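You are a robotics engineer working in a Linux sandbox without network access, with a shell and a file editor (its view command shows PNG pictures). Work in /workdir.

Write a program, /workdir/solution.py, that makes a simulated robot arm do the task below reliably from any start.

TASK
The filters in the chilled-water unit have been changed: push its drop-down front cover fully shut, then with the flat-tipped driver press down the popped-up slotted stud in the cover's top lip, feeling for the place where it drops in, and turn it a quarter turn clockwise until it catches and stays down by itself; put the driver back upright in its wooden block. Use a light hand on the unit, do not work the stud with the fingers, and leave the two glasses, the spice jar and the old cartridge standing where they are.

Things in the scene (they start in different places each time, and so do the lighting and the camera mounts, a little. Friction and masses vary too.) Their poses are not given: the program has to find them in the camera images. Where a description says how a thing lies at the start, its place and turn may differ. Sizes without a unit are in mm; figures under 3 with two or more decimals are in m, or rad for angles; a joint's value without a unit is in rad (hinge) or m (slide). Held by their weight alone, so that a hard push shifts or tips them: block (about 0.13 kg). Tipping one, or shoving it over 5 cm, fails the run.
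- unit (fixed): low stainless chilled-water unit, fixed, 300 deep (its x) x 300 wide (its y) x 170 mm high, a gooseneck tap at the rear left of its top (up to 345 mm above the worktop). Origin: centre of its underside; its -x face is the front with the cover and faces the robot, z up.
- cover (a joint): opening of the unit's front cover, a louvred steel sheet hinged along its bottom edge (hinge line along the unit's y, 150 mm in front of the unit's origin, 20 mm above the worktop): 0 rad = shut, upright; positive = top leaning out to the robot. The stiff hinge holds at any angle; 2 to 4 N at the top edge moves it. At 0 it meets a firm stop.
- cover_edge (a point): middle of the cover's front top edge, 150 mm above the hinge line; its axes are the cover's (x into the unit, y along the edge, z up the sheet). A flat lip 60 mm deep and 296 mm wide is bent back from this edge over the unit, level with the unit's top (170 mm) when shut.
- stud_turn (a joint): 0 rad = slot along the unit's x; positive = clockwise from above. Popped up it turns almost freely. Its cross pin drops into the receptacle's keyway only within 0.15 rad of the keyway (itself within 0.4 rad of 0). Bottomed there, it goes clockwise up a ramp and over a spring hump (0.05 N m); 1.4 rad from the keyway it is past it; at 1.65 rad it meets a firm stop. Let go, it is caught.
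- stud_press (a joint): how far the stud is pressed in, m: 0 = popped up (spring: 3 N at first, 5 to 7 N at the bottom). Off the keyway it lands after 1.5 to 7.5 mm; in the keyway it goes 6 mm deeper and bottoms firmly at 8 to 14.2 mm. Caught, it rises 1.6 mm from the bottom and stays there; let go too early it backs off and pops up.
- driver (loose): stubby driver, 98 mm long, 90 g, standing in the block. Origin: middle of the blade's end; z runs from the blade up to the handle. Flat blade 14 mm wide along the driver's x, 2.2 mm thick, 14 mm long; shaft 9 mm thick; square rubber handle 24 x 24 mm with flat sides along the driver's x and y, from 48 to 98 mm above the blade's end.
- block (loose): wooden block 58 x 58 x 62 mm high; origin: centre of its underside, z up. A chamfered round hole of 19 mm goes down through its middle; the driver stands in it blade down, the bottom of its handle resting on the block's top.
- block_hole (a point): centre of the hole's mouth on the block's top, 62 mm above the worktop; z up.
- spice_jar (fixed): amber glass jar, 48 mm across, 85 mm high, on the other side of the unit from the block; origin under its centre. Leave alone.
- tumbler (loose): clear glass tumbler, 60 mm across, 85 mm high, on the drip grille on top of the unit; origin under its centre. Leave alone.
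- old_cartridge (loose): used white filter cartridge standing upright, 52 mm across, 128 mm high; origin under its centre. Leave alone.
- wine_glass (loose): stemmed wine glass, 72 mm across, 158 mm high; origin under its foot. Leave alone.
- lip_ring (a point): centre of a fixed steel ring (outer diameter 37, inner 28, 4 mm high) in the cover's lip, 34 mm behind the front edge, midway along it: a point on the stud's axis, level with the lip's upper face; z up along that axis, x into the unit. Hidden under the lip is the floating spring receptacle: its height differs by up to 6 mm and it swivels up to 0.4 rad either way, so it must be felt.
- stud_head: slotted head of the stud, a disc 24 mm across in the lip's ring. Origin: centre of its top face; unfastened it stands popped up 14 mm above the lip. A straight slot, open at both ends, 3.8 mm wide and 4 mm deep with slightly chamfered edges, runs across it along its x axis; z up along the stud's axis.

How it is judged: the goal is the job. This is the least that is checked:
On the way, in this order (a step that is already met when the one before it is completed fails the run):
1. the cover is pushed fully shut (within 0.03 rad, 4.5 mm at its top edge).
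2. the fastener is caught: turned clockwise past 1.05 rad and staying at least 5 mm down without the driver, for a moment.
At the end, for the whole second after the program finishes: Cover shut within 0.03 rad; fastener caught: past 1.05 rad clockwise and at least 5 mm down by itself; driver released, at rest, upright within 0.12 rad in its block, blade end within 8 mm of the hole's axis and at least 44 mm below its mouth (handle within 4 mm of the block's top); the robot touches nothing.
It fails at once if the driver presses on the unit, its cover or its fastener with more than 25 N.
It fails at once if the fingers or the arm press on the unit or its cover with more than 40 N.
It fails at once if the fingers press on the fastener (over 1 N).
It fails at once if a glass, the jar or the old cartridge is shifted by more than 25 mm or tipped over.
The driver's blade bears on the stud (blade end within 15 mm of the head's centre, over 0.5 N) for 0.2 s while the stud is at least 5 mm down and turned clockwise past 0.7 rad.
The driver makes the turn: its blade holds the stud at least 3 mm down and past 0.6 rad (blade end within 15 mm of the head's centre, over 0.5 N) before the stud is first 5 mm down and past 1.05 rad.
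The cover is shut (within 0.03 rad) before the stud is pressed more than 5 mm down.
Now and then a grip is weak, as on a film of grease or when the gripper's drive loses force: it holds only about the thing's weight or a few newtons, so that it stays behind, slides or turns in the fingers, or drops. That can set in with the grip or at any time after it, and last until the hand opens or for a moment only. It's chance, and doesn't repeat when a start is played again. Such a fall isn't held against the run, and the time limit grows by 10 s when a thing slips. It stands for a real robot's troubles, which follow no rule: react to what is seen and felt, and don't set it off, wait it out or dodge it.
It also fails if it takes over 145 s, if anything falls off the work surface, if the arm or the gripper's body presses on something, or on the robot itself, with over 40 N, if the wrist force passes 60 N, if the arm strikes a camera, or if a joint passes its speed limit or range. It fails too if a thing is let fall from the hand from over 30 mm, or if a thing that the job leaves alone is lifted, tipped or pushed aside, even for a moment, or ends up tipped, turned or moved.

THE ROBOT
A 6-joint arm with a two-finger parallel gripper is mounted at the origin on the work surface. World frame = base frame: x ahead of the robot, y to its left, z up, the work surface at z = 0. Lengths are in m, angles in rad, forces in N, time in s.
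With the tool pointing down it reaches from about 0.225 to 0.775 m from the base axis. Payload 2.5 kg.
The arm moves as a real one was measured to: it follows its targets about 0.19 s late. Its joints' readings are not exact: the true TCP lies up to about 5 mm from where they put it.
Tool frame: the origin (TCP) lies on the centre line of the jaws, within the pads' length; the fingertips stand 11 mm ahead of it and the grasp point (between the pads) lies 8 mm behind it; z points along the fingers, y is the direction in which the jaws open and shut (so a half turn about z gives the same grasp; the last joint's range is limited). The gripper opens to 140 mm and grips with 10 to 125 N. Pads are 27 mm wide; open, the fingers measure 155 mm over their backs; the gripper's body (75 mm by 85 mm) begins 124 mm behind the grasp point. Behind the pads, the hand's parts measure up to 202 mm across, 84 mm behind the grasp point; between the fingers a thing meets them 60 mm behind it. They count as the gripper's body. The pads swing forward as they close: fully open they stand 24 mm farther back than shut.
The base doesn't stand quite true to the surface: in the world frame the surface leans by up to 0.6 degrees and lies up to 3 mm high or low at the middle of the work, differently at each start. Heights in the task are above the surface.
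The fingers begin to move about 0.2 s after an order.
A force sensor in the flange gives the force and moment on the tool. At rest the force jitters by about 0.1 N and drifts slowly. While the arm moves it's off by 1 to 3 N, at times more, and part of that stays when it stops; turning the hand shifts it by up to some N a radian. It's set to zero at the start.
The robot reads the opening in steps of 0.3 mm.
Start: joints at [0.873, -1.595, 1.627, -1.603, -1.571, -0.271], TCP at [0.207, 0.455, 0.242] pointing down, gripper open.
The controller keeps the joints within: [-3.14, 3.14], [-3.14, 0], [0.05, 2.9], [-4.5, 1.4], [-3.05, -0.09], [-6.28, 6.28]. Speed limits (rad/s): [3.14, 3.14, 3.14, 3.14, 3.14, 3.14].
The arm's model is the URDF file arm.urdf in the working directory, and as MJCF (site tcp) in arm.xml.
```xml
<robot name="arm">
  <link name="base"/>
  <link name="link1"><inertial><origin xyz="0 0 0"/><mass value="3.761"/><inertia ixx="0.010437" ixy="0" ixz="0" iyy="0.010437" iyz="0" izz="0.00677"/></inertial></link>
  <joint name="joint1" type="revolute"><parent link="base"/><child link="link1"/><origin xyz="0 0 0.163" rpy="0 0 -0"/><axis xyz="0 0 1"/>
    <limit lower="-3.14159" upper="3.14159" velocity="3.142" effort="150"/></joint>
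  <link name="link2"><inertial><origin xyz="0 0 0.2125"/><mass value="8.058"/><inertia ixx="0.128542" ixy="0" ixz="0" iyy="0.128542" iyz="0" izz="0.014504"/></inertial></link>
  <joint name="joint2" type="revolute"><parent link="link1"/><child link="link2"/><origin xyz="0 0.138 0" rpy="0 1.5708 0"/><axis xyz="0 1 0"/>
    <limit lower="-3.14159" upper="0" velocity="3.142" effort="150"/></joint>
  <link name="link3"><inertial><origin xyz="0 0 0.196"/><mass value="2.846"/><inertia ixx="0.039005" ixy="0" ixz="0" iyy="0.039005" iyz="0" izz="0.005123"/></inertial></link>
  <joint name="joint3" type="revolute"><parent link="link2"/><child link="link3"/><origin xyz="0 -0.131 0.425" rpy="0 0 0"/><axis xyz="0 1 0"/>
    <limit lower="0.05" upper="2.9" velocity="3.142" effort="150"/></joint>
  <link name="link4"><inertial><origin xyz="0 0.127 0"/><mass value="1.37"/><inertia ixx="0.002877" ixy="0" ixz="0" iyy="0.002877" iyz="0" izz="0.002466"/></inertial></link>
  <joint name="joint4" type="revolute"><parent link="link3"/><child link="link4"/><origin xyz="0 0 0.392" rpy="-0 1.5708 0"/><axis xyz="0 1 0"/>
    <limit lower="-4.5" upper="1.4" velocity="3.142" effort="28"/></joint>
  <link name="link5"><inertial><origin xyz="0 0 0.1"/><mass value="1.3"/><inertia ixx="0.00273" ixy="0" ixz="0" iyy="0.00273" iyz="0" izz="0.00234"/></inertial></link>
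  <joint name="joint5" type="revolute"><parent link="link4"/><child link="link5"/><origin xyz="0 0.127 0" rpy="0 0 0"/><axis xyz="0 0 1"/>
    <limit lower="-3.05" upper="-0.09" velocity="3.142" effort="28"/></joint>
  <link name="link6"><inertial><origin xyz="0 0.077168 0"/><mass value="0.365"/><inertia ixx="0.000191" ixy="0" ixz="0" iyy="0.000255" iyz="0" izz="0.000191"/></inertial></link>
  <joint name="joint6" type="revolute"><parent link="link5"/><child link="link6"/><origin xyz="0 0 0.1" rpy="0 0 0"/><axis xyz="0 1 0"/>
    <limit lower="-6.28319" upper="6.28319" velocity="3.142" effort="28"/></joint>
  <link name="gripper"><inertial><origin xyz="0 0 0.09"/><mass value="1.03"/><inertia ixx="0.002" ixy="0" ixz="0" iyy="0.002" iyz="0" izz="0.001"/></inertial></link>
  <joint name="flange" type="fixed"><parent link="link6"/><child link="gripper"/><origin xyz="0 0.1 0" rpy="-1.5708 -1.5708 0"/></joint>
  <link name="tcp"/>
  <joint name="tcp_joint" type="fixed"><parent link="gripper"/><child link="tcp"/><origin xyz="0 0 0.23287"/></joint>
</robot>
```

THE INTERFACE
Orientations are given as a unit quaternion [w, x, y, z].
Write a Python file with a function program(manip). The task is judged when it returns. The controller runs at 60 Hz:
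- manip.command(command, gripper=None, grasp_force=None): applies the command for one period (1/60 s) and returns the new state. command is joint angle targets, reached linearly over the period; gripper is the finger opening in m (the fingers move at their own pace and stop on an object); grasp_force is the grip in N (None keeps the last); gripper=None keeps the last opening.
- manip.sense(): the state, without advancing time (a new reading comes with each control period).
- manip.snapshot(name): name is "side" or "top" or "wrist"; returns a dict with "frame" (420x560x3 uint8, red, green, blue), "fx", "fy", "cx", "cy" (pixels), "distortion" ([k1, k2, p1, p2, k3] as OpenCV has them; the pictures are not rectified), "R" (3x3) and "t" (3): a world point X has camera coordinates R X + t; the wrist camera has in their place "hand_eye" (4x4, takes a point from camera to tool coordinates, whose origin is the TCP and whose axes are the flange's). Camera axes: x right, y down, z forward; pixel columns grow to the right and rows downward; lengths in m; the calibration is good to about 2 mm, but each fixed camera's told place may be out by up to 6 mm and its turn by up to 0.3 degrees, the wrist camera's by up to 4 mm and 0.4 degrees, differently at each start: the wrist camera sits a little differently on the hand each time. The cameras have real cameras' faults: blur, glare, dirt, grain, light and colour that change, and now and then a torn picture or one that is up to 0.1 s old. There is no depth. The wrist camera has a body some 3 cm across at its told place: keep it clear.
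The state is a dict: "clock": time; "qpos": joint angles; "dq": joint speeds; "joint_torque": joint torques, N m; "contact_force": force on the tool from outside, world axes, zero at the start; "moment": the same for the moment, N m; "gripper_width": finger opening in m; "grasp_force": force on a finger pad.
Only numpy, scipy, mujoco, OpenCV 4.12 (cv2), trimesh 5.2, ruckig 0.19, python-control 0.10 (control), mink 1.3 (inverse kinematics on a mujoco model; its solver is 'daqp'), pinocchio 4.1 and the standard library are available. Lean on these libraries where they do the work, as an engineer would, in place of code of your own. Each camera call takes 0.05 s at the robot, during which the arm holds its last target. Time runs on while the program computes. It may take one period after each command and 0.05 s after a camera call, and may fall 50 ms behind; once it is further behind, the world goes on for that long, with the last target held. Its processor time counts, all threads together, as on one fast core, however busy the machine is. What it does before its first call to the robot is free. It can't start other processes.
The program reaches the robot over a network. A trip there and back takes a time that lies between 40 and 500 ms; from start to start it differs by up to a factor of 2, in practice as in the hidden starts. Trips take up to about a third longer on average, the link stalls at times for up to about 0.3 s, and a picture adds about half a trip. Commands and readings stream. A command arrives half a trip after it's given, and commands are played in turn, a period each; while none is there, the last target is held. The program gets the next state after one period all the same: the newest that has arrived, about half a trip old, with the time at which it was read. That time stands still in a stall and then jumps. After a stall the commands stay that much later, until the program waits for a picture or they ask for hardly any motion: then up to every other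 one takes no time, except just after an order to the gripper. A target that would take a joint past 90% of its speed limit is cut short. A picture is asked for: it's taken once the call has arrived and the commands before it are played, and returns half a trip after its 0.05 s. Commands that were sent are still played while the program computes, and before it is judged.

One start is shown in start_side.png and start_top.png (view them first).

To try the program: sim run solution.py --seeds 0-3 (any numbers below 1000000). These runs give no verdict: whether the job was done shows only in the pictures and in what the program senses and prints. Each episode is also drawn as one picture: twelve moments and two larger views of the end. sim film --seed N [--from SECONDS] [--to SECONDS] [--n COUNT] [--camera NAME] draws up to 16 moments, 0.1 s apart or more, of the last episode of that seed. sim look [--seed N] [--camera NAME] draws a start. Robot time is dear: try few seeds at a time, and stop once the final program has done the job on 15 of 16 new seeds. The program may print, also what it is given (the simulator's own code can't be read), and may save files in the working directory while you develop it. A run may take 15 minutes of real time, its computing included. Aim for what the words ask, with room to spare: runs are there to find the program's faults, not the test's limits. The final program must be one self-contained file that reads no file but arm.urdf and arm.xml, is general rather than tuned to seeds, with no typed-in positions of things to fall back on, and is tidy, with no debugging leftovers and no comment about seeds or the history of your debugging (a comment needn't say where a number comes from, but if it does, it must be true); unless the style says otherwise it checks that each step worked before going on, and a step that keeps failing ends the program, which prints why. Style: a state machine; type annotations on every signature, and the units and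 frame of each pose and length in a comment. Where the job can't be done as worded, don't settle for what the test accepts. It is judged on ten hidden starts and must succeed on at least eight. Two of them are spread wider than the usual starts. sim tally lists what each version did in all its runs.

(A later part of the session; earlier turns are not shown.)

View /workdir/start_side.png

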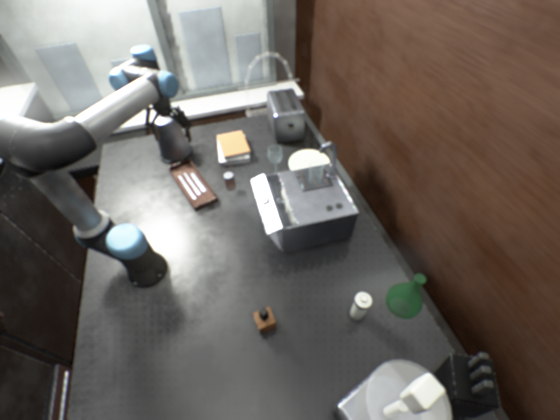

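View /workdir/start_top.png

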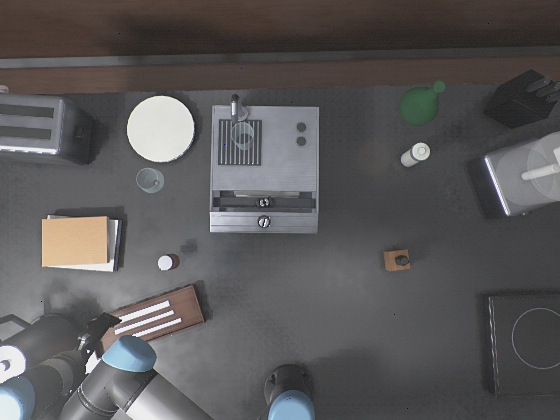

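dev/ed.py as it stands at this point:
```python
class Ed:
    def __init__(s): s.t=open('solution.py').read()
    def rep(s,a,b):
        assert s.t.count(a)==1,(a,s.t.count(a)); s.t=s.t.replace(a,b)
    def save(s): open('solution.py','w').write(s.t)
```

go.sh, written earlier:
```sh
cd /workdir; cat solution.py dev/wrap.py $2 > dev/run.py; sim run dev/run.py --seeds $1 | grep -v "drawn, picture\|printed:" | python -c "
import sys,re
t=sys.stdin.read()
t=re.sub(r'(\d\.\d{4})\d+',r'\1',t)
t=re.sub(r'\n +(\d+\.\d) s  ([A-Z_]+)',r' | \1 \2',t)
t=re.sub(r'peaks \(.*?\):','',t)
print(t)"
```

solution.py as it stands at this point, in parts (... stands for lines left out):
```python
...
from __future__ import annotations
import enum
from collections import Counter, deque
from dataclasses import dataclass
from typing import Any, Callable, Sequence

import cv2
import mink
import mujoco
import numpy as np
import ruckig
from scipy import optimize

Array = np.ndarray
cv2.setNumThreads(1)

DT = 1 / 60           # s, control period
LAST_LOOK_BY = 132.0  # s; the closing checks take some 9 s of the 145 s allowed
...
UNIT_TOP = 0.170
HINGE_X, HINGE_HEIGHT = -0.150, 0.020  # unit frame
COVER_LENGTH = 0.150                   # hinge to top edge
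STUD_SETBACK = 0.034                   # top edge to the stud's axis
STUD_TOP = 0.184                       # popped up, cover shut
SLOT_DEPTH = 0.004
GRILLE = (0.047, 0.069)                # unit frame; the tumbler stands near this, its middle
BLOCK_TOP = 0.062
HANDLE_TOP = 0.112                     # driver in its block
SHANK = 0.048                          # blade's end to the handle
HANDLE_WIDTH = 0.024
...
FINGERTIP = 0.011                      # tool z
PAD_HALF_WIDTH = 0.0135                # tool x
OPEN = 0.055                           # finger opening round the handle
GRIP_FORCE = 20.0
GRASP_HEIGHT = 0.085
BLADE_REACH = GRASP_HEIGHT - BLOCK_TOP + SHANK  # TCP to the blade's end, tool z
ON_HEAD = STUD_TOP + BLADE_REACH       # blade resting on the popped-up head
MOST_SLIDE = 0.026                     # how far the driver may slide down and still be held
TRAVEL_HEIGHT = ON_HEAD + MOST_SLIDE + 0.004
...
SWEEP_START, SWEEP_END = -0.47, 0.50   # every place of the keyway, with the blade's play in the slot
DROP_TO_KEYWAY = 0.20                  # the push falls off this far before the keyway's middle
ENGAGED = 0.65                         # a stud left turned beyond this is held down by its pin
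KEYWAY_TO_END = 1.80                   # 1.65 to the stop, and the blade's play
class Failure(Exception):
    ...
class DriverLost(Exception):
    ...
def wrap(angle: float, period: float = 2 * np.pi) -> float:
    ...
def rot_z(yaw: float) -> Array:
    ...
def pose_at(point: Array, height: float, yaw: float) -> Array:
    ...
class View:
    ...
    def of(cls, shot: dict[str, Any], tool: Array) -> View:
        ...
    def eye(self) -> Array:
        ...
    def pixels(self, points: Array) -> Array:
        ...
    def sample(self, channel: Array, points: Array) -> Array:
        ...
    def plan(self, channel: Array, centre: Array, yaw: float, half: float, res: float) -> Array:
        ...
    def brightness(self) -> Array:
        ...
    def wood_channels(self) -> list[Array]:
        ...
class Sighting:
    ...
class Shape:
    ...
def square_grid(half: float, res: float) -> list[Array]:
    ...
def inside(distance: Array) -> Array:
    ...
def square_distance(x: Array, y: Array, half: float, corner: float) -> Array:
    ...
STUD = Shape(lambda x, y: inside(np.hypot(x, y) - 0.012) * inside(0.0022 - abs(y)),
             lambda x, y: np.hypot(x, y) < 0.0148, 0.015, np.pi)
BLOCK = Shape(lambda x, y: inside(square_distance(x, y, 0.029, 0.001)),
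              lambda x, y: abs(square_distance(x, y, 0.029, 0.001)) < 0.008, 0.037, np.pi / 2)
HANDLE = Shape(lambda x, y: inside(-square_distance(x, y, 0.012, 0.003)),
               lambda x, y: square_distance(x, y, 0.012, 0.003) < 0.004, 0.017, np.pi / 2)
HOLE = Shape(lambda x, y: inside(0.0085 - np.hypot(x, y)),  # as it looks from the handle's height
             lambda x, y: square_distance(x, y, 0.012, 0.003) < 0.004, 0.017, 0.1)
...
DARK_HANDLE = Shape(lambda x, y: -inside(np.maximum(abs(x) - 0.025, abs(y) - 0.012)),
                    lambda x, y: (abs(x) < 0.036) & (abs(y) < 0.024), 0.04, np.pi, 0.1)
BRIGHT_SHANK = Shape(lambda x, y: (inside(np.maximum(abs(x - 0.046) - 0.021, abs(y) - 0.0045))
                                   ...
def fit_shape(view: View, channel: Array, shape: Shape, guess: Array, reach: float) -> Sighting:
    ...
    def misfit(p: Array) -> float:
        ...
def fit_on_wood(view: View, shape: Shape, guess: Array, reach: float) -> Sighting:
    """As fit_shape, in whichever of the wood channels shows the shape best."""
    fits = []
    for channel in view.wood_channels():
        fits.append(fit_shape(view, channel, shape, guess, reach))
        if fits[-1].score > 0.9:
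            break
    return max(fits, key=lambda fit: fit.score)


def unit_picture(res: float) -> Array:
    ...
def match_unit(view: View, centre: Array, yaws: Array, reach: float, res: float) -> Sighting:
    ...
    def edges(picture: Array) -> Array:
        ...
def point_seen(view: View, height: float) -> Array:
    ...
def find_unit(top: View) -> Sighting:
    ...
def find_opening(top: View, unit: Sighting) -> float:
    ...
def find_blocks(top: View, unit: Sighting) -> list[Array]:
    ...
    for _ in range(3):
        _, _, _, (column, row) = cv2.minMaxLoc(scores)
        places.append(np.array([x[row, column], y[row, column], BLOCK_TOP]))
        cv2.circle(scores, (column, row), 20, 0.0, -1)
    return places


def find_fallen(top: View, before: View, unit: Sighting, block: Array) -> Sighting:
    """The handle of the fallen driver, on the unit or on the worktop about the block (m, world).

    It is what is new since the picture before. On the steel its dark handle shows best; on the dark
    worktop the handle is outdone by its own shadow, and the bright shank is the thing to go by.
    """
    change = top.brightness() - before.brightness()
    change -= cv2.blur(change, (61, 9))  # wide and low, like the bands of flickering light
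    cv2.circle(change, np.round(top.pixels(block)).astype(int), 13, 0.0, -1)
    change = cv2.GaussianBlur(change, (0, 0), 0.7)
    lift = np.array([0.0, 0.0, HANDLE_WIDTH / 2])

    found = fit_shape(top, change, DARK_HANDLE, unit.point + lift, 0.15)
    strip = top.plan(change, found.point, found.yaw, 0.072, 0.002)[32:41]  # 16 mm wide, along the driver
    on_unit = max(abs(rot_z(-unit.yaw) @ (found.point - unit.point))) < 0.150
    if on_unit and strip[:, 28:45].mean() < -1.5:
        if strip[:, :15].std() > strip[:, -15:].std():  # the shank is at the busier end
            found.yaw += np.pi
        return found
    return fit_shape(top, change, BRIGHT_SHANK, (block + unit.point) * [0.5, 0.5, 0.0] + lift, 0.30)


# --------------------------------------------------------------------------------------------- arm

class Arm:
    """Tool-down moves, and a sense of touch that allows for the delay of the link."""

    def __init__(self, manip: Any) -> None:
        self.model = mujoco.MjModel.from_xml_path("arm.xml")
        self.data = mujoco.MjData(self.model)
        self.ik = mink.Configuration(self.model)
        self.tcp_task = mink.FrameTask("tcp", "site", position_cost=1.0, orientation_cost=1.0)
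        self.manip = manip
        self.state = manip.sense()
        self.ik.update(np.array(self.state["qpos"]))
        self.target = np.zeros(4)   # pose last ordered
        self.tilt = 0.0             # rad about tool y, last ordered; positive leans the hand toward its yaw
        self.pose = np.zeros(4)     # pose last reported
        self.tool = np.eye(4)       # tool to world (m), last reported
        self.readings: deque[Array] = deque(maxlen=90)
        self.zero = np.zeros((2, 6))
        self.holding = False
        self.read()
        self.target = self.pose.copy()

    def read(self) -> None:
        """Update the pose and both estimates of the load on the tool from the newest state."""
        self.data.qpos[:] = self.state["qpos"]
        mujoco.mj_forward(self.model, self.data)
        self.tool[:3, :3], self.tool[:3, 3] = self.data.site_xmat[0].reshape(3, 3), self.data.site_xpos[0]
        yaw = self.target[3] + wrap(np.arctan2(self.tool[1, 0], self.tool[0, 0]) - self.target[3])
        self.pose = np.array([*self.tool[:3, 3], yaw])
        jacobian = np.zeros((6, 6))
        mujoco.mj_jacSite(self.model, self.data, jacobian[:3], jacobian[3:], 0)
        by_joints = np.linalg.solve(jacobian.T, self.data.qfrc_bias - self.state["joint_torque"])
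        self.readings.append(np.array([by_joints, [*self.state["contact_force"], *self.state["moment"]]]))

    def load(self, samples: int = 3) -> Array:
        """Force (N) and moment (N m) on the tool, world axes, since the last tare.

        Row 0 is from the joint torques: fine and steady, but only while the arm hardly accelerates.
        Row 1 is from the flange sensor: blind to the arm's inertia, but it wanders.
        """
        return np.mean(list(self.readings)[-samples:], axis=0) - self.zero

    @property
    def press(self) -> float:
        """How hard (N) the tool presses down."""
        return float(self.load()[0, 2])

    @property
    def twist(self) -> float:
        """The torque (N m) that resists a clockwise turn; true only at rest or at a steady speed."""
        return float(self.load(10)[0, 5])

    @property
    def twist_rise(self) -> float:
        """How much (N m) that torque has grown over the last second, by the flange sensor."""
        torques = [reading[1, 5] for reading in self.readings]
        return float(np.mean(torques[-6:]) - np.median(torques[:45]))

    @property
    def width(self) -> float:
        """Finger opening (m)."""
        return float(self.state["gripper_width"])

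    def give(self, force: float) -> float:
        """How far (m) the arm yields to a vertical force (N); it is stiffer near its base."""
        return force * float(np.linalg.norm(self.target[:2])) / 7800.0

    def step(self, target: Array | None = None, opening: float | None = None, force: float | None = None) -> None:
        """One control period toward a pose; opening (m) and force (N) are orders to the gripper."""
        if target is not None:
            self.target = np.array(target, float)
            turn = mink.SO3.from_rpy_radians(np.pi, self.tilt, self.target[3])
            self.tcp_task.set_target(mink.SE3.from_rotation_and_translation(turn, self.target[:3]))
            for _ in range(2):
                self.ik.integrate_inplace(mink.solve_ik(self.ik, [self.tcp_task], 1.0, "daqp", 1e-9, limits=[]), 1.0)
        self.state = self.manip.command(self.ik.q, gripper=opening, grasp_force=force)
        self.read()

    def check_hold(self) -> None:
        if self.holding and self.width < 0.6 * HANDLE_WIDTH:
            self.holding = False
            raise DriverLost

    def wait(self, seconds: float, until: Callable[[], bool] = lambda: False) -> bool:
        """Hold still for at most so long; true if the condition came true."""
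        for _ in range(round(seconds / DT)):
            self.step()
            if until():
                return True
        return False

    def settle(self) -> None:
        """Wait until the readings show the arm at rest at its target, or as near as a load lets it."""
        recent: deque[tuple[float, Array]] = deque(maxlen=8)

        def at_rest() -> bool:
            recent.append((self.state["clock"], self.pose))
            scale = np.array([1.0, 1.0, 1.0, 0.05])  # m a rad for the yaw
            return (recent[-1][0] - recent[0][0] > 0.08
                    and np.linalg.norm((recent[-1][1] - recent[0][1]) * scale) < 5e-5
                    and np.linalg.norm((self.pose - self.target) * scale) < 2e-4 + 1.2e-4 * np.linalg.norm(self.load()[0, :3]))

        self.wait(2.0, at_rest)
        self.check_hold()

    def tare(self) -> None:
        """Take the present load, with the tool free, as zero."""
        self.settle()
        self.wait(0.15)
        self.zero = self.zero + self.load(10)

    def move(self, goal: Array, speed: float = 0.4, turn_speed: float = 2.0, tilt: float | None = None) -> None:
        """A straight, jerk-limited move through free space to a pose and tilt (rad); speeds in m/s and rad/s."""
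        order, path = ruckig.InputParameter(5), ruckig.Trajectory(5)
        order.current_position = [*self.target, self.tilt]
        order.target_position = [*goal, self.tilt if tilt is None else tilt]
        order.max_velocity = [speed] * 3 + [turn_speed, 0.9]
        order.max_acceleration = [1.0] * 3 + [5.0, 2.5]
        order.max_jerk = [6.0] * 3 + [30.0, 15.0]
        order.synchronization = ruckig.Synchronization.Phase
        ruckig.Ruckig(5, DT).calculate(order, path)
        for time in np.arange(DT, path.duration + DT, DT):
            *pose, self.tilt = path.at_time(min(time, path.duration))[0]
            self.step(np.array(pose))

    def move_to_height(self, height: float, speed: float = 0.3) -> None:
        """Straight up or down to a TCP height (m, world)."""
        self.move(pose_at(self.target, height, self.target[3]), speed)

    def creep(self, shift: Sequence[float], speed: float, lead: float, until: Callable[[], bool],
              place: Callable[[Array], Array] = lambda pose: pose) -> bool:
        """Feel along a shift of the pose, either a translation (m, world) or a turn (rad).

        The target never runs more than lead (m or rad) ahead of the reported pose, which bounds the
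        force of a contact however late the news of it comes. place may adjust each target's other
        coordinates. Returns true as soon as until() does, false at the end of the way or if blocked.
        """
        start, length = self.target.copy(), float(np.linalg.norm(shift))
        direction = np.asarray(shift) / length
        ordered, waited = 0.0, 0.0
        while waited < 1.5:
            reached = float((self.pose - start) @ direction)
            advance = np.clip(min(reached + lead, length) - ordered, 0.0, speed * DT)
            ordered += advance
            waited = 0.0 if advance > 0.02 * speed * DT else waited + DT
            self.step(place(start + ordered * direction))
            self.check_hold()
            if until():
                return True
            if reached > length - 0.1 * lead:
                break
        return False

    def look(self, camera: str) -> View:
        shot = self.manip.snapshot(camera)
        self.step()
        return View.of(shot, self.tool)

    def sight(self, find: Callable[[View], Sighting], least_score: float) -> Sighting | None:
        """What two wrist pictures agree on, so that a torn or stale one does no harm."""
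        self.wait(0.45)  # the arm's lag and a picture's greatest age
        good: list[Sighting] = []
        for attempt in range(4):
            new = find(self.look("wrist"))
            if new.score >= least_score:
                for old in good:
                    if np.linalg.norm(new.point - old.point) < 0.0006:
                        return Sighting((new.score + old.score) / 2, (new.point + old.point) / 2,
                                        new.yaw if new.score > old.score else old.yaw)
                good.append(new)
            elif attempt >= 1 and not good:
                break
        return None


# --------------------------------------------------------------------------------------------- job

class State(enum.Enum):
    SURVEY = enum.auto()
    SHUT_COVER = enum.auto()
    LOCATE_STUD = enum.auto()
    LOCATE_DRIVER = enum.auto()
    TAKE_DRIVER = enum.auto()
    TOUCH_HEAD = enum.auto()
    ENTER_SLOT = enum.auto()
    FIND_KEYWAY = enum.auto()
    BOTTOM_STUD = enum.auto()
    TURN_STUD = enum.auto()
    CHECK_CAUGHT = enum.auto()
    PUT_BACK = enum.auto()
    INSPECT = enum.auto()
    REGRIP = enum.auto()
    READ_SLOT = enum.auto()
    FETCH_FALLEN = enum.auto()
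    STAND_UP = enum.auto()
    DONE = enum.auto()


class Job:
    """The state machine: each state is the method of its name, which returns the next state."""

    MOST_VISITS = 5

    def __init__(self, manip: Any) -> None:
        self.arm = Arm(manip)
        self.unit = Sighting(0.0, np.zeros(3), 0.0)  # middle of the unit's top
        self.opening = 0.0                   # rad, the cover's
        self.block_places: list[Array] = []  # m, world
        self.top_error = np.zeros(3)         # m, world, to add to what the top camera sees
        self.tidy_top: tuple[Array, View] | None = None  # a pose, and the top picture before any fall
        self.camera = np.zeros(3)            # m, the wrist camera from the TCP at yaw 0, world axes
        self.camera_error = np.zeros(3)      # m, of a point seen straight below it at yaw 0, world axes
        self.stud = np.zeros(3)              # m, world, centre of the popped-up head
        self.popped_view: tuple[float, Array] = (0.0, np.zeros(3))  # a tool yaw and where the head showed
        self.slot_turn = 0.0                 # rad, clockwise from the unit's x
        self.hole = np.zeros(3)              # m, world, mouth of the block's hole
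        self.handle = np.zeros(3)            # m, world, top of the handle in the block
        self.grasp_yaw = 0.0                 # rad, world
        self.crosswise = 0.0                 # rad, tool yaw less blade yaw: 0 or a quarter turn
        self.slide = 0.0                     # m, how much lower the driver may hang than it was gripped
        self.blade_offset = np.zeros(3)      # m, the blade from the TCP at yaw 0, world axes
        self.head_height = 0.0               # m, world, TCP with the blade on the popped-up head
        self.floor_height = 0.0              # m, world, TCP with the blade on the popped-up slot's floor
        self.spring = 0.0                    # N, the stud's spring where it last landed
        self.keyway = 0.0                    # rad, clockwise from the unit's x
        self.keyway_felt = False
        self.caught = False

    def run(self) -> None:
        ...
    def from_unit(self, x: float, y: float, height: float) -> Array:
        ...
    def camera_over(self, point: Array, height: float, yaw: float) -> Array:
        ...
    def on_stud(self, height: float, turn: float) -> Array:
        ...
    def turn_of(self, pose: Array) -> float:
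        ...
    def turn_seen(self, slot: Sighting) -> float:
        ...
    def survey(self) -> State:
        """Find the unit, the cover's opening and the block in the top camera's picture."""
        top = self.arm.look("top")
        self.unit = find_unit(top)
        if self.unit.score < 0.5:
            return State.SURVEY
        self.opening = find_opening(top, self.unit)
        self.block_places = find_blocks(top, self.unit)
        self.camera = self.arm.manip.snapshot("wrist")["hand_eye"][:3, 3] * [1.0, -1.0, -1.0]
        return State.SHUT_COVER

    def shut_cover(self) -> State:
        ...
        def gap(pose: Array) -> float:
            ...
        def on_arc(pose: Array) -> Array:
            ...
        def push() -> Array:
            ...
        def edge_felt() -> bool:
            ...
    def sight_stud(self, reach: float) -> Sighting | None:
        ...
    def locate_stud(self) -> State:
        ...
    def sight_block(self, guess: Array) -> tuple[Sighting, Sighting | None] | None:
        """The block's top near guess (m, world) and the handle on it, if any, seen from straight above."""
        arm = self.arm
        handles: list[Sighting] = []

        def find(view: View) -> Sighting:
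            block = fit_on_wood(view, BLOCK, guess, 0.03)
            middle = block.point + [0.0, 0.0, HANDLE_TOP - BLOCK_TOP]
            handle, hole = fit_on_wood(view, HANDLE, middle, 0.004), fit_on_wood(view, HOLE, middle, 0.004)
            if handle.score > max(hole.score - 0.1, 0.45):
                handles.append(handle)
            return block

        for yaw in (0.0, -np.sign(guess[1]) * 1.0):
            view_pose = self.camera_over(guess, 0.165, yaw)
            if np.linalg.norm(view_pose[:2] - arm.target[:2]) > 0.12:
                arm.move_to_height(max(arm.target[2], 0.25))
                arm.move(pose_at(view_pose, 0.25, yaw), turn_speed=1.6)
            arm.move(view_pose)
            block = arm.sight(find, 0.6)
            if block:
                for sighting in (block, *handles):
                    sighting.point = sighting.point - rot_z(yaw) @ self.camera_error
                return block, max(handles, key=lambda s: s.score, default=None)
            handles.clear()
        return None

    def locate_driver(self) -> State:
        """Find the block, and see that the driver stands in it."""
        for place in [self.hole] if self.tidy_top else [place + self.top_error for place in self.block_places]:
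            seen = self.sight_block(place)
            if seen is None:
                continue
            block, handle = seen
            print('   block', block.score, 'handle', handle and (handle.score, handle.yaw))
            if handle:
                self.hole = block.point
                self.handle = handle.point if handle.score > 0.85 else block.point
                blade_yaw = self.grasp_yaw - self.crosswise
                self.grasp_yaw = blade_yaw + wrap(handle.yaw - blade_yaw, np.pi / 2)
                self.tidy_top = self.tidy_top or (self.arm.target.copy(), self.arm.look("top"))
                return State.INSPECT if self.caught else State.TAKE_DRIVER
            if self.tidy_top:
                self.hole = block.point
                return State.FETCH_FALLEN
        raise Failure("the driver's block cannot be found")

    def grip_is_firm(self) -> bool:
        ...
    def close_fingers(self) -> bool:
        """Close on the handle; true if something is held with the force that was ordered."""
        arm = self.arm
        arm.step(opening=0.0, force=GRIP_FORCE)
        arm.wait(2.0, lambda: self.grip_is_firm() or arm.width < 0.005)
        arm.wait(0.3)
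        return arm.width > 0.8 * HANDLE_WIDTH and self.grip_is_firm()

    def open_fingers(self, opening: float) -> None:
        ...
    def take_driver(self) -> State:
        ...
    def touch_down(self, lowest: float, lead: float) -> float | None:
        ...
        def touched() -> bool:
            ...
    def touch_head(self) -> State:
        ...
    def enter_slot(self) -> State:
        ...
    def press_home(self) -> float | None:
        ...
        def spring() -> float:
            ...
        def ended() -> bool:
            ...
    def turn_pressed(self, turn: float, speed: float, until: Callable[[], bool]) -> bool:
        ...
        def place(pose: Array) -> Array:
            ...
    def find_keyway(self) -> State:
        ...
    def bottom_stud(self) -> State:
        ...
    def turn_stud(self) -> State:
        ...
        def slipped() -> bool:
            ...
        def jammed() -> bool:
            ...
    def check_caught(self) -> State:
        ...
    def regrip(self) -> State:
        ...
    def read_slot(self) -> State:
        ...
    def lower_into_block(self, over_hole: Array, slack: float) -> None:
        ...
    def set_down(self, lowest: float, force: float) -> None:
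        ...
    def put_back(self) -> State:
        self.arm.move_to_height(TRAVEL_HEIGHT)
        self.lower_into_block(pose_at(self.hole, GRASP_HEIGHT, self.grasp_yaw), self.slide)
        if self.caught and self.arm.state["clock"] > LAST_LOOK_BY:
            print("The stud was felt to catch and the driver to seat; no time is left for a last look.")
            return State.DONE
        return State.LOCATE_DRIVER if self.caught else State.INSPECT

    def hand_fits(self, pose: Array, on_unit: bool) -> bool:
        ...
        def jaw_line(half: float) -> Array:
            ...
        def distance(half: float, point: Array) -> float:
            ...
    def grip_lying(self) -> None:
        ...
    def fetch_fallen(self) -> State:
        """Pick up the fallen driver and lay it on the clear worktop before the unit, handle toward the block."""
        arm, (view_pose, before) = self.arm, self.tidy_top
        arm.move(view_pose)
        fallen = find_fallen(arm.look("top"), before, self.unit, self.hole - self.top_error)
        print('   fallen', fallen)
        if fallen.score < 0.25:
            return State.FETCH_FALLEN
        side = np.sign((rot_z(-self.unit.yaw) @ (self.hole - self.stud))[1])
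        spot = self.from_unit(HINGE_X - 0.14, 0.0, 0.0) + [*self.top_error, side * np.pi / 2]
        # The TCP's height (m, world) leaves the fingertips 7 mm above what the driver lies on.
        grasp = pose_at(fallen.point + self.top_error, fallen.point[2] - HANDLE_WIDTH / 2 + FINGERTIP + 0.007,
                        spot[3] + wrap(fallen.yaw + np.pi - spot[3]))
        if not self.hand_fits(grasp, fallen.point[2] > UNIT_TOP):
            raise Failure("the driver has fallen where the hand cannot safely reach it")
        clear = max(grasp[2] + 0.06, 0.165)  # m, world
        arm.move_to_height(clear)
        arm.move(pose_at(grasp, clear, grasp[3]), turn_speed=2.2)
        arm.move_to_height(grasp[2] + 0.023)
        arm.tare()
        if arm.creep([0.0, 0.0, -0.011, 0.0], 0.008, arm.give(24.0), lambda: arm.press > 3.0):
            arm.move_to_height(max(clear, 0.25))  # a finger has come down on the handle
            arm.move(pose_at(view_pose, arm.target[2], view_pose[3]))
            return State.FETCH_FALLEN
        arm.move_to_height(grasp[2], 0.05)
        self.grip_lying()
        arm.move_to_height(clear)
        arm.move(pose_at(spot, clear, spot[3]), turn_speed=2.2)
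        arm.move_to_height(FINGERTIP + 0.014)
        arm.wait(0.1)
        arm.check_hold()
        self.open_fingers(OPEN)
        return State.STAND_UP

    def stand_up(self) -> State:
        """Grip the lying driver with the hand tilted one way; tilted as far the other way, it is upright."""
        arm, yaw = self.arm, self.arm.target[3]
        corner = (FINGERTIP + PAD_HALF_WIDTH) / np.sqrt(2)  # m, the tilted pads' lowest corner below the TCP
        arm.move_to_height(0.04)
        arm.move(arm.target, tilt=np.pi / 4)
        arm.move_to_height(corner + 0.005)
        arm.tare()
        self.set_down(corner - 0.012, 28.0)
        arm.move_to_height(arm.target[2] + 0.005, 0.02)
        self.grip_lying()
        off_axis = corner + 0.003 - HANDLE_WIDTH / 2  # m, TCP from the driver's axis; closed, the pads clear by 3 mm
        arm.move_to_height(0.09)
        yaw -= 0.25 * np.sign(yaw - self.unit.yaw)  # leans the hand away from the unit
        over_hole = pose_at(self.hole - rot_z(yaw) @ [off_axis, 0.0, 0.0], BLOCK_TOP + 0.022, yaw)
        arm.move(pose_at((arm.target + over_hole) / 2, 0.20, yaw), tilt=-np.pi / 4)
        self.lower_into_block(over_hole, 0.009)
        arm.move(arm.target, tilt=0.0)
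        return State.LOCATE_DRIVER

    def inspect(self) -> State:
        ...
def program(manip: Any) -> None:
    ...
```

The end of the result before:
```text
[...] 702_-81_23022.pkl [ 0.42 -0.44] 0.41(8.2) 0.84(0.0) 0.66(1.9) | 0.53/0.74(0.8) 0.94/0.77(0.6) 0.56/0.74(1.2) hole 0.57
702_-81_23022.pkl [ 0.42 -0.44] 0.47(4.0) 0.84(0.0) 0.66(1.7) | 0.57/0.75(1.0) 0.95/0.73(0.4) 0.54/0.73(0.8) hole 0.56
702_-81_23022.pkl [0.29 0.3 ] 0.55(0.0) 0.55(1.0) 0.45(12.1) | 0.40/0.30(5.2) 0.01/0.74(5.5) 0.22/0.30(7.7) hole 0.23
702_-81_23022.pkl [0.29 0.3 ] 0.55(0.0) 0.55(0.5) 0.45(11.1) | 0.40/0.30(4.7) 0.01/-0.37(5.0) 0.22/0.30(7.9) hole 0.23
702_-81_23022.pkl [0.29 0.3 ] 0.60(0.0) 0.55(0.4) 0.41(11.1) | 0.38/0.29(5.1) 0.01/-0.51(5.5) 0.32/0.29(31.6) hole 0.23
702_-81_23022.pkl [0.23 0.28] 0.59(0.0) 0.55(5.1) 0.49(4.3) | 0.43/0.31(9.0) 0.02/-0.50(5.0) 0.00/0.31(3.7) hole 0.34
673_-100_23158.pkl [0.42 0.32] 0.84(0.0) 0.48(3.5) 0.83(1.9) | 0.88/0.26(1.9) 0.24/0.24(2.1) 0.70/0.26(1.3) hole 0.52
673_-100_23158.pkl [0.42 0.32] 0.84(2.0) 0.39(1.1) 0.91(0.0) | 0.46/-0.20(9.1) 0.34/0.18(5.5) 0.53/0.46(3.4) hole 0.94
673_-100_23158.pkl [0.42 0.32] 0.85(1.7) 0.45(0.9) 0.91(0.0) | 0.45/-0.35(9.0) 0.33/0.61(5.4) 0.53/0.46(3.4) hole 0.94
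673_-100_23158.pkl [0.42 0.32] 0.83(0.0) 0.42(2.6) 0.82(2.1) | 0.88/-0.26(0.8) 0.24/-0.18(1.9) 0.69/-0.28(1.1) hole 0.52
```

```bash
cd /workdir; sed -i 's/arm.sight(find, 0.6)/arm.sight(find, 0.66)/; s/self.lower_into_block(pose_at(self.hole, GRASP_HEIGHT, self.grasp_yaw), self.slide)/self.lower_into_block(pose_at((self.hole + self.handle) \/ 2, GRASP_HEIGHT, self.grasp_yaw), self.slide)/' solution.py
(cat dev/f_drop.py; echo "WHEN='touch_head';AT=lambda j: 24") > dev/f_d1.py; bash dev/go.sh 23 dev/f_d1.py;(cat dev/f_drop.py; echo "WHEN='put_back';AT=lambda j: 60") > dev/f_d1.py; bash dev/go.sh 24 dev/f_d1.py
```

```text
seed 23: ran (114.59 s, 5.34 s of it while the program computed)
   {'wrist_N': 14.95, 'joint_speed': 0.76} | 0.0 SURVEY | 0.5 SHUT_COVER | 13.9 LOCATE_STUD | 22.7 LOCATE_DRIVER
       block 0.8402 handle (np.float64(0.9453), np.float64(0.7615)) | 30.2 TAKE_DRIVER
       grip True 0.0234 0.0035 | 34.1 TOUCH_HEAD
       [drop at] 24
    The driver has slipped out of the fingers. | 36.9 LOCATE_DRIVER
       block 0.8226 handle None | 41.5 FETCH_FALLEN
       fallen Sighting(score=np.float64(0.4516), point=array([ 0.3228, -0.4608 ,  0.012     ]), yaw=np.float64(-1.6220))
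    The driver has slipped out of the fingers. | 55.7 LOCATE_DRIVER
       block 0.8278 handle None | 60.8 FETCH_FALLEN
       fallen Sighting(score=np.float64(0.4564), point=array([ 0.3233, -0.4609,  0.012     ]), yaw=np.float64(-1.6120))
    The driver has slipped out of the fingers. | 74.9 LOCATE_DRIVER
       block 0.8228 handle None | 80.0 FETCH_FALLEN
       fallen Sighting(score=np.float64(0.4415), point=array([ 0.3238, -0.4607,  0.012     ]), yaw=np.float64(-1.6293))
    The driver has slipped out of the fingers. | 93.8 LOCATE_DRIVER
       block 0.8256 handle None | 98.9 FETCH_FALLEN
       fallen Sighting(score=np.float64(0.4430), point=array([ 0.3212, -0.4604,  0.012     ]), yaw=np.float64(-1.5768))
    The driver has slipped out of the fingers.
    Stopped: LOCATE_DRIVER keeps failing
       [log] 702_-81_23436 end 112.9 grasp_yaw 0.76 cross 0.0 open 0.3600 head 0.281 camerr [-2.9 -1.4  0. ] {'shut_cover': 14.7, 'touch_head': 7.0}
1 run

seed 24: ran (152.29 s, 5.21 s of it while the program computed)
   {'wrist_N': 18.4, 'joint_speed': 0.76} | 0.0 SURVEY | 0.5 SHUT_COVER | 15.0 LOCATE_STUD | 23.9 LOCATE_DRIVER
       block 0.8994 handle (np.float64(0.9037), np.float64(0.1123)) | 31.0 TAKE_DRIVER
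       grip True 0.0234 0.0035 | 34.7 TOUCH_HEAD | 44.3 ENTER_SLOT
       try 0.0 0.0 0.0 -0.0039 | 49.1 FIND_KEYWAY
       landed 0.0014 2.9955
       dropped True 0.1810
       bottom 0.0091 4.7283 | 63.7 TURN_STUD
       turned 1.7753 -0.2590 9.1020 | 68.8 CHECK_CAUGHT
       after 0.0067 | 71.1 PUT_BACK
       [drop at] 60
    The driver has slipped out of the fingers. | 76.5 LOCATE_DRIVER
       block 0.8985 handle None | 79.8 FETCH_FALLEN
       fallen Sighting(score=np.float64(0.3125), point=array([0.3396, 0.4411, 0.012     ]), yaw=np.float64(-1.6831))
    The driver has slipped out of the fingers. | 92.3 LOCATE_DRIVER
       block 0.8983 handle None | 96.6 FETCH_FALLEN
       fallen Sighting(score=np.float64(0.3010), point=array([0.2858, 0.1483, 0.012     ]), yaw=np.float64(1.7647))
    The driver has slipped out of the fingers. | 112.2 LOCATE_DRIVER
       block 0.8973 handle None | 116.4 FETCH_FALLEN
       fallen Sighting(score=np.float64(0.3057), point=array([0.2853, 0.1476, 0.012     ]), yaw=np.float64(1.7540))
    The driver has slipped out of the fingers. | 131.7 LOCATE_DRIVER
       block 0.8992 handle None | 137.5 FETCH_FALLEN
       fallen Sighting(score=np.float64(0.2949), point=array([0.4135, 0.2309, 0.012     ]), yaw=np.float64(-1.6818))
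       [log] 656_-44_23653 end 141.0 grasp_yaw 0.11 cross 0.0 open 0.3850 head 0.2593 camerr [2.1 3.1 0. ] {'shut_cover': 19.0, 'touch_head': 4.4, 'enter_slot': 11.0, 'find_keyway': 15.3, 'turn_stud': 13.0, 'put_back': 6.4}
    The driver has slipped out of the fingers.
    Stopped: LOCATE_DRIVER keeps failing
       [log] 656_-44_23666 end 150.5 grasp_yaw 0.11 cross 0.0 open 0.3850 head 0.2593 camerr [2.1 3.1 0. ] {'shut_cover': 19.0, 'touch_head': 4.4, 'enter_slot': 11.0, 'find_keyway': 15.3, 'turn_stud': 13.0, 'put_back': 6.4}
1 run
```

```bash
cd /workdir; cat > dev/v11.py <<'E'
import pickle,glob,os,cv2,numpy as np,sys
sys.path.insert(0,'.')
from solution import *
mk=lambda s:View(**{**s[2],'image':s[2]['image'].astype('f4')});r=[]
for f in sys.argv[1:]:
    log,shots,info=pickle.load(open(glob.glob(f'data/r_*{f}*')[0],'rb'))
    V=[mk(s) for s in shots if s[1]=='top'];v=V[2]
    c=v.brightness()-V[1].brightness();c-=cv2.blur(c,(61,9))
    r.append(np.hstack([v.image[...,::-1],np.dstack([128+40*c]*3)]))
cv2.imwrite('/tmp/m.png',cv2.resize(np.vstack(r),None,fx=1.5,fy=1.5).clip(0,255).astype('u1'))
E
python dev/v11.py 23436 23666
```

View /tmp/m.png

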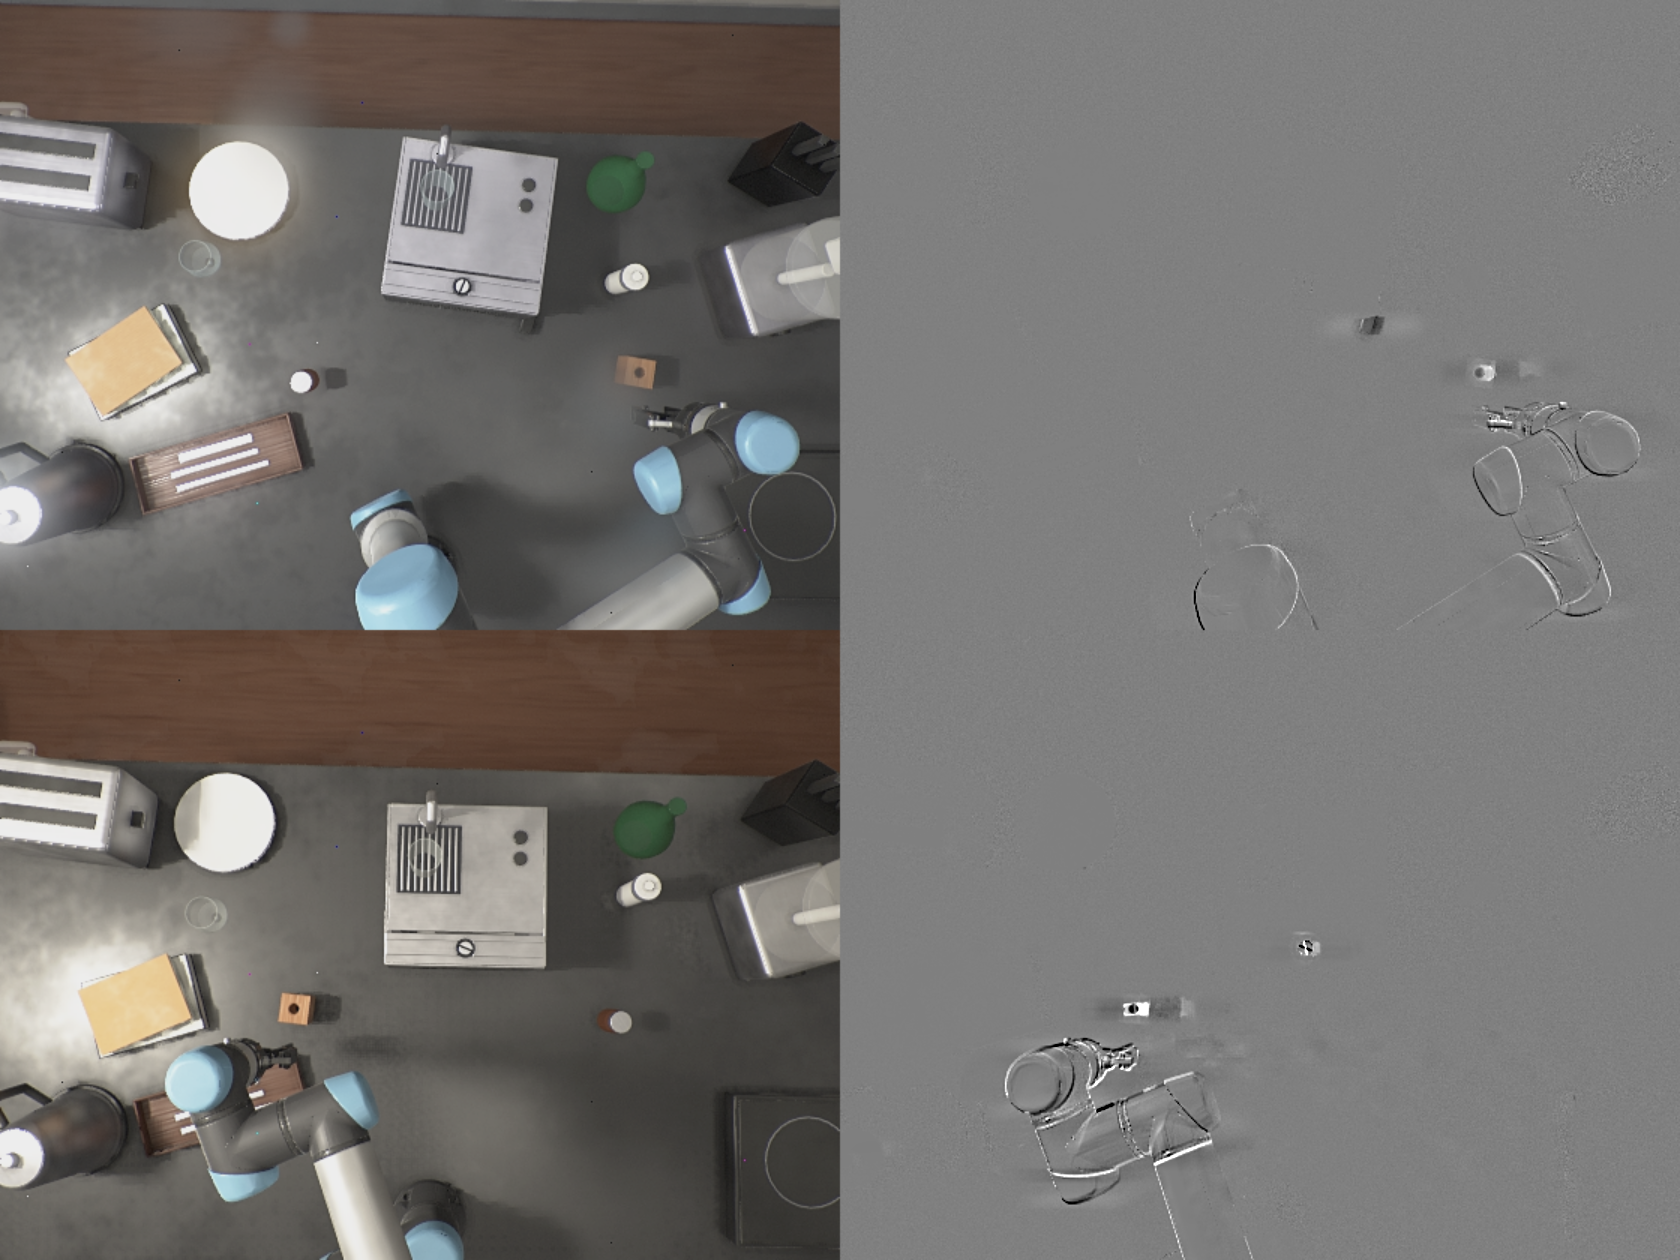

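```bash
cd /workdir; sim film --seed 24 --from 72 --to 75.5 --n 9 --camera top; ls -t pics | head -3
```

View /workdir/pics/part_6_24.png

```text
picture: /workdir/pics/part_6_24.png
part_6_24.png
film_30_24.png
film_29_23.png
```

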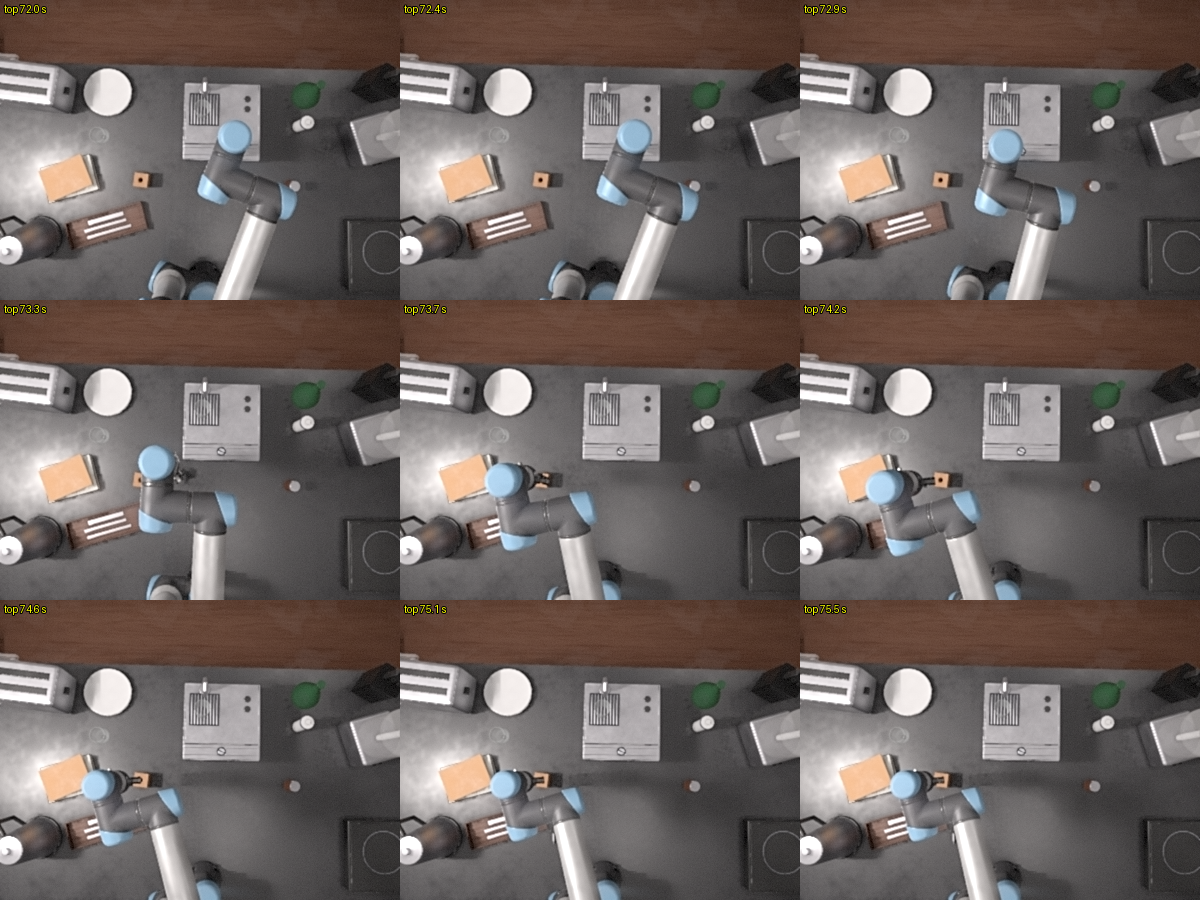

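```bash
cd /workdir; cat > dev/edit9.py <<'E'
from ed import Ed
e=Ed()
e.rep('def find_fallen(top: View, before: View,','def find_fallen(top: View, earlier: list[View],')
e.rep('It is what is new since the picture before. On the steel its dark handle shows best; on the dark\n    worktop','It is what none of the earlier pictures has. On the steel its dark handle shows best; on the dark\n    worktop')
e.rep('''    change = top.brightness() - before.brightness()
    change -= cv2.blur(change, (61, 9))  # wide and low, like the bands of flickering light
    cv2.circle(change, np.round(top.pixels(block)).astype(int), 13, 0.0, -1)
    change = cv2.GaussianBlur(change, (0, 0), 0.7)
''','''    changes = []
    for before in earlier:
        change = cv2.GaussianBlur(top.brightness() - before.brightness(), (0, 0), 0.7)
        light = ndimage.median_filter(change[::3, ::3], (3, 31))  # wide and low, like bands of flicker
        changes.append(change - cv2.resize(light, change.shape[::-1]))
    sizes = [cv2.GaussianBlur(abs(change), (0, 0), 2.0) for change in changes]
    change = np.choose(np.argmin(sizes, axis=0), changes)
    cv2.circle(change, np.round(top.pixels(block)).astype(int), 13, 0.0, -1)
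''')
e.rep('from scipy import optimize','from scipy import ndimage, optimize')
e.rep('(block + unit.point) * [0.5, 0.5, 0.0] + lift, 0.30)','(2 * block + unit.point) * [1 / 3, 1 / 3, 0.0] + lift, 0.30)')
e.rep('''        self.tidy_top: tuple[Array, View] | None = None  # a pose, and the top picture before any fall
''','''        self.home = self.arm.target.copy()   # the start pose, out of the top camera's way
        self.tidy_tops: list[View] = []      # top pictures from before the driver was taken
''')
e.rep('''        self.opening = find_opening''','''        self.tidy_tops = self.tidy_tops or [top]
        self.opening = find_opening''')
e.rep('''        for place in [self.hole] if self.tidy_top else [place + self.top_error for place in self.block_places]:
''','''        known = self.hole.any()
        for place in [self.hole] if known else [place + self.top_error for place in self.block_places]:
''')
e.rep('''                self.tidy_top = self.tidy_top or (self.arm.target.copy(), self.arm.look("top"))
''','''                if not known:
                    self.tidy_tops.append(self.arm.look("top"))
''')
e.rep('            if self.tidy_top:\n','            if known:\n')
e.rep('''        arm, (view_pose, before) = self.arm, self.tidy_top
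        arm.move(view_pose)
        fallen = find_fallen(arm.look("top"), before, self.unit,''','''        arm = self.arm
        arm.move_to_height(self.home[2])
        arm.move(self.home, 0.5)
        arm.wait(0.4)
        fallen = find_fallen(arm.look("top"), self.tidy_tops, self.unit,''')
e.rep('fallen.score < 0.25','fallen.score < 0.42')
e.rep('''        clear = max(grasp[2] + 0.06, 0.165)  # m, world
        arm.move_to_height(clear)
        arm.move(pose_at(grasp, clear, grasp[3]), turn_speed=2.2)
''','''        arm.move(pose_at(grasp, TRAVEL_HEIGHT, grasp[3]), 0.5)
''')
e.rep('''            arm.move_to_height(max(clear, 0.25))  # a finger has come down on the handle
            arm.move(pose_at(view_pose, arm.target[2], view_pose[3]))
            return State.FETCH_FALLEN
''','''            return State.FETCH_FALLEN  # a finger has come down on the handle
''')
e.rep('''        self.grip_lying()
        arm.move_to_height(clear)
''','''        self.grip_lying()
        clear = max(grasp[2] + 0.06, 0.11)  # m, world
        arm.move_to_height(clear)
''')
e.rep('MOST_VISITS = 5','MOST_VISITS = 6')
e.rep('fits[-1].score > 0.9:','fits[-1].score > 0.85:')
e.rep('''            handle, hole = fit_on_wood(view, HANDLE, middle, 0.004), fit_on_wood(view, HOLE, middle, 0.004)
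            if handle.score > max(hole.score - 0.1, 0.45):
''','''            handle = fit_on_wood(view, HANDLE, middle, 0.004)
            if handle.score > 0.75 or handle.score > max(fit_on_wood(view, HOLE, middle, 0.004).score - 0.1, 0.5):
''')
e.save()
E
python dev/edit9.py
(cat dev/f_drop.py; echo "WHEN='put_back';AT=lambda j: 60") > dev/f_d1.py; bash dev/go.sh 24 dev/f_d1.py;(cat dev/f_drop.py; echo "WHEN='touch_head';AT=lambda j: 20 if j.hole[1]<-.3 else 300") > dev/f_d1.py; bash dev/go.sh 26-27 dev/f_d1.py
```

```text
seed 24: ran (139.49 s, 2.64 s of it while the program computed)
   {'wrist_N': 30.35, 'joint_speed': 0.76} | 0.0 SURVEY | 0.5 SHUT_COVER | 15.2 LOCATE_STUD | 23.9 LOCATE_DRIVER
       block 0.9000 handle (np.float64(0.9051), np.float64(0.1174)) | 30.1 TAKE_DRIVER
       grip True 0.0234 0.0035 | 33.6 TOUCH_HEAD | 44.7 ENTER_SLOT
       try 0.0 0.0 0.0 -0.0039 | 49.5 FIND_KEYWAY
       landed 0.0013 2.8837
       dropped True 0.1745
       bottom 0.0091 4.8030 | 64.1 TURN_STUD
       turned 1.7771 -0.2282 9.2225 | 69.2 CHECK_CAUGHT
       after 0.0020 | 71.5 PUT_BACK
       [drop at] 60
    The driver has slipped out of the fingers. | 76.9 LOCATE_DRIVER
       block 0.8988 handle None | 80.0 FETCH_FALLEN
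       fallen Sighting(score=np.float64(0.6379), point=array([0.5052, 0.3333, 0.012     ]), yaw=np.float64(-1.5887)) | 97.3 STAND_UP
       seated 0.0823 | 129.8 LOCATE_DRIVER
       block 0.8994 handle (np.float64(0.9062), np.float64(-0.2505)) | 133.1 INSPECT
    The stud is turned 1.94 rad and about 6 mm down.
       [log] 656_-44_23905 end 137.8 grasp_yaw -0.25 cross 0.0 open 0.3850 head 0.2534 camerr [2.1 3.1 0. ] {'shut_cover': 19.4, 'touch_head': 4.1, 'enter_slot': 9.7, 'find_keyway': 14.7, 'turn_stud': 11.7, 'put_back': 5.8}
1 run

seed 26: ran (130.47 s, 1.62 s of it while the program computed)
   {'wrist_N': 18.55, 'joint_speed': 0.89} | 0.0 SURVEY | 0.6 SHUT_COVER | 15.6 LOCATE_STUD | 25.2 LOCATE_DRIVER
       block 0.9530 handle (np.float64(0.9695), np.float64(-0.5316)) | 31.6 TAKE_DRIVER
       grip True 0.0231 -0.0091 | 35.5 TOUCH_HEAD
       [drop at] 300 | 41.4 REGRIP | 47.2 READ_SLOT
       slot -0.3536 | 52.5 TOUCH_HEAD | 56.8 ENTER_SLOT
       try 0.0 0.0 0.0 -0.0053 | 62.2 FIND_KEYWAY
       landed None 0.0 | 64.4 REGRIP | 69.4 READ_SLOT
       slot -0.3973 | 74.5 TOUCH_HEAD | 77.9 ENTER_SLOT
       try 0.0 0.0 0.0 -0.0040 | 83.1 FIND_KEYWAY
       landed 0.0027 3.2709
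       dropped True 0.1105
       bottom 0.0105 5.1927 | 98.7 TURN_STUD
       turned 1.7784 -0.2271 9.8856 | 104.2 CHECK_CAUGHT
       after -0.0087 | 106.6 PUT_BACK
       seated 0.0851 | 121.1 LOCATE_DRIVER
       block 0.9498 handle (np.float64(0.9688), np.float64(-0.5410)) | 124.2 INSPECT
    The stud is turned 1.89 rad and about 7 mm down.
       [log] 643_81_24109 end 128.7 grasp_yaw -0.54 cross 0.0 open 0.3400 head 0.2539 camerr [-4.7  0.6  0. ] {'shut_cover': 17.6, 'touch_head': 6.2, 'enter_slot': 3.9, 'find_keyway': 15.4, 'turn_stud': 15.0, 'put_back': 19.5}
seed 27: ran (145.42 s, 2.84 s of it while the program computed)
   {'wrist_N': 20.43, 'joint_speed': 0.84} | 0.0 SURVEY | 0.3 SHUT_COVER | 14.6 LOCATE_STUD | 22.3 LOCATE_DRIVER
       block 0.8591 handle (np.float64(0.9009), np.float64(-0.1450)) | 28.3 TAKE_DRIVER
       grip True 0.0231 -0.0091 | 31.8 TOUCH_HEAD
       [drop at] 20
    The driver has slipped out of the fingers. | 34.4 LOCATE_DRIVER
       block 0.8818 handle None | 39.1 FETCH_FALLEN
       fallen Sighting(score=np.float64(0.7254), point=array([ 0.3146, -0.1122,  0.012     ]), yaw=np.float64(-1.9956)) | 59.2 STAND_UP
       seated 0.0772 | 87.6 LOCATE_DRIVER
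       block 0.8662 handle (np.float64(0.8724), np.float64(0.2086)) | 91.2 TAKE_DRIVER
       grip True 0.0231 -0.0091 | 94.9 TOUCH_HEAD | 103.1 ENTER_SLOT
       try 0.0 0.0 0.0 -0.0038 | 107.4 FIND_KEYWAY
       landed 0.0067 4.0838
       dropped True 0.0346
       bottom 0.0144 6.0773 | 122.3 TURN_STUD
       turned 1.7771 -0.1878 8.9774 | 127.4 CHECK_CAUGHT
       after 0.0078 | 129.6 PUT_BACK
       [log] 685_-38_24122 end 141.0 grasp_yaw 0.21 cross 0.0 open 0.6100 head 0.2584 camerr [-0.6 -3.3  0. ] {'shut_cover': 15.6, 'touch_head': 6.2, 'enter_slot': 4.4, 'find_keyway': 14.6, 'turn_stud': 12.7, 'put_back': 7.6}
       seated 0.0851
    The stud was felt to catch and the driver to seat; no time is left for a last look.
       [log] 685_-38_24126 end 143.8 grasp_yaw 0.21 cross 0.0 open 0.6100 head 0.2584 camerr [-0.6 -3.3  0. ] {'shut_cover': 15.6, 'touch_head': 6.2, 'enter_slot': 4.4, 'find_keyway': 14.6, 'turn_stud': 12.7, 'put_back': 21.4}
2 run
```

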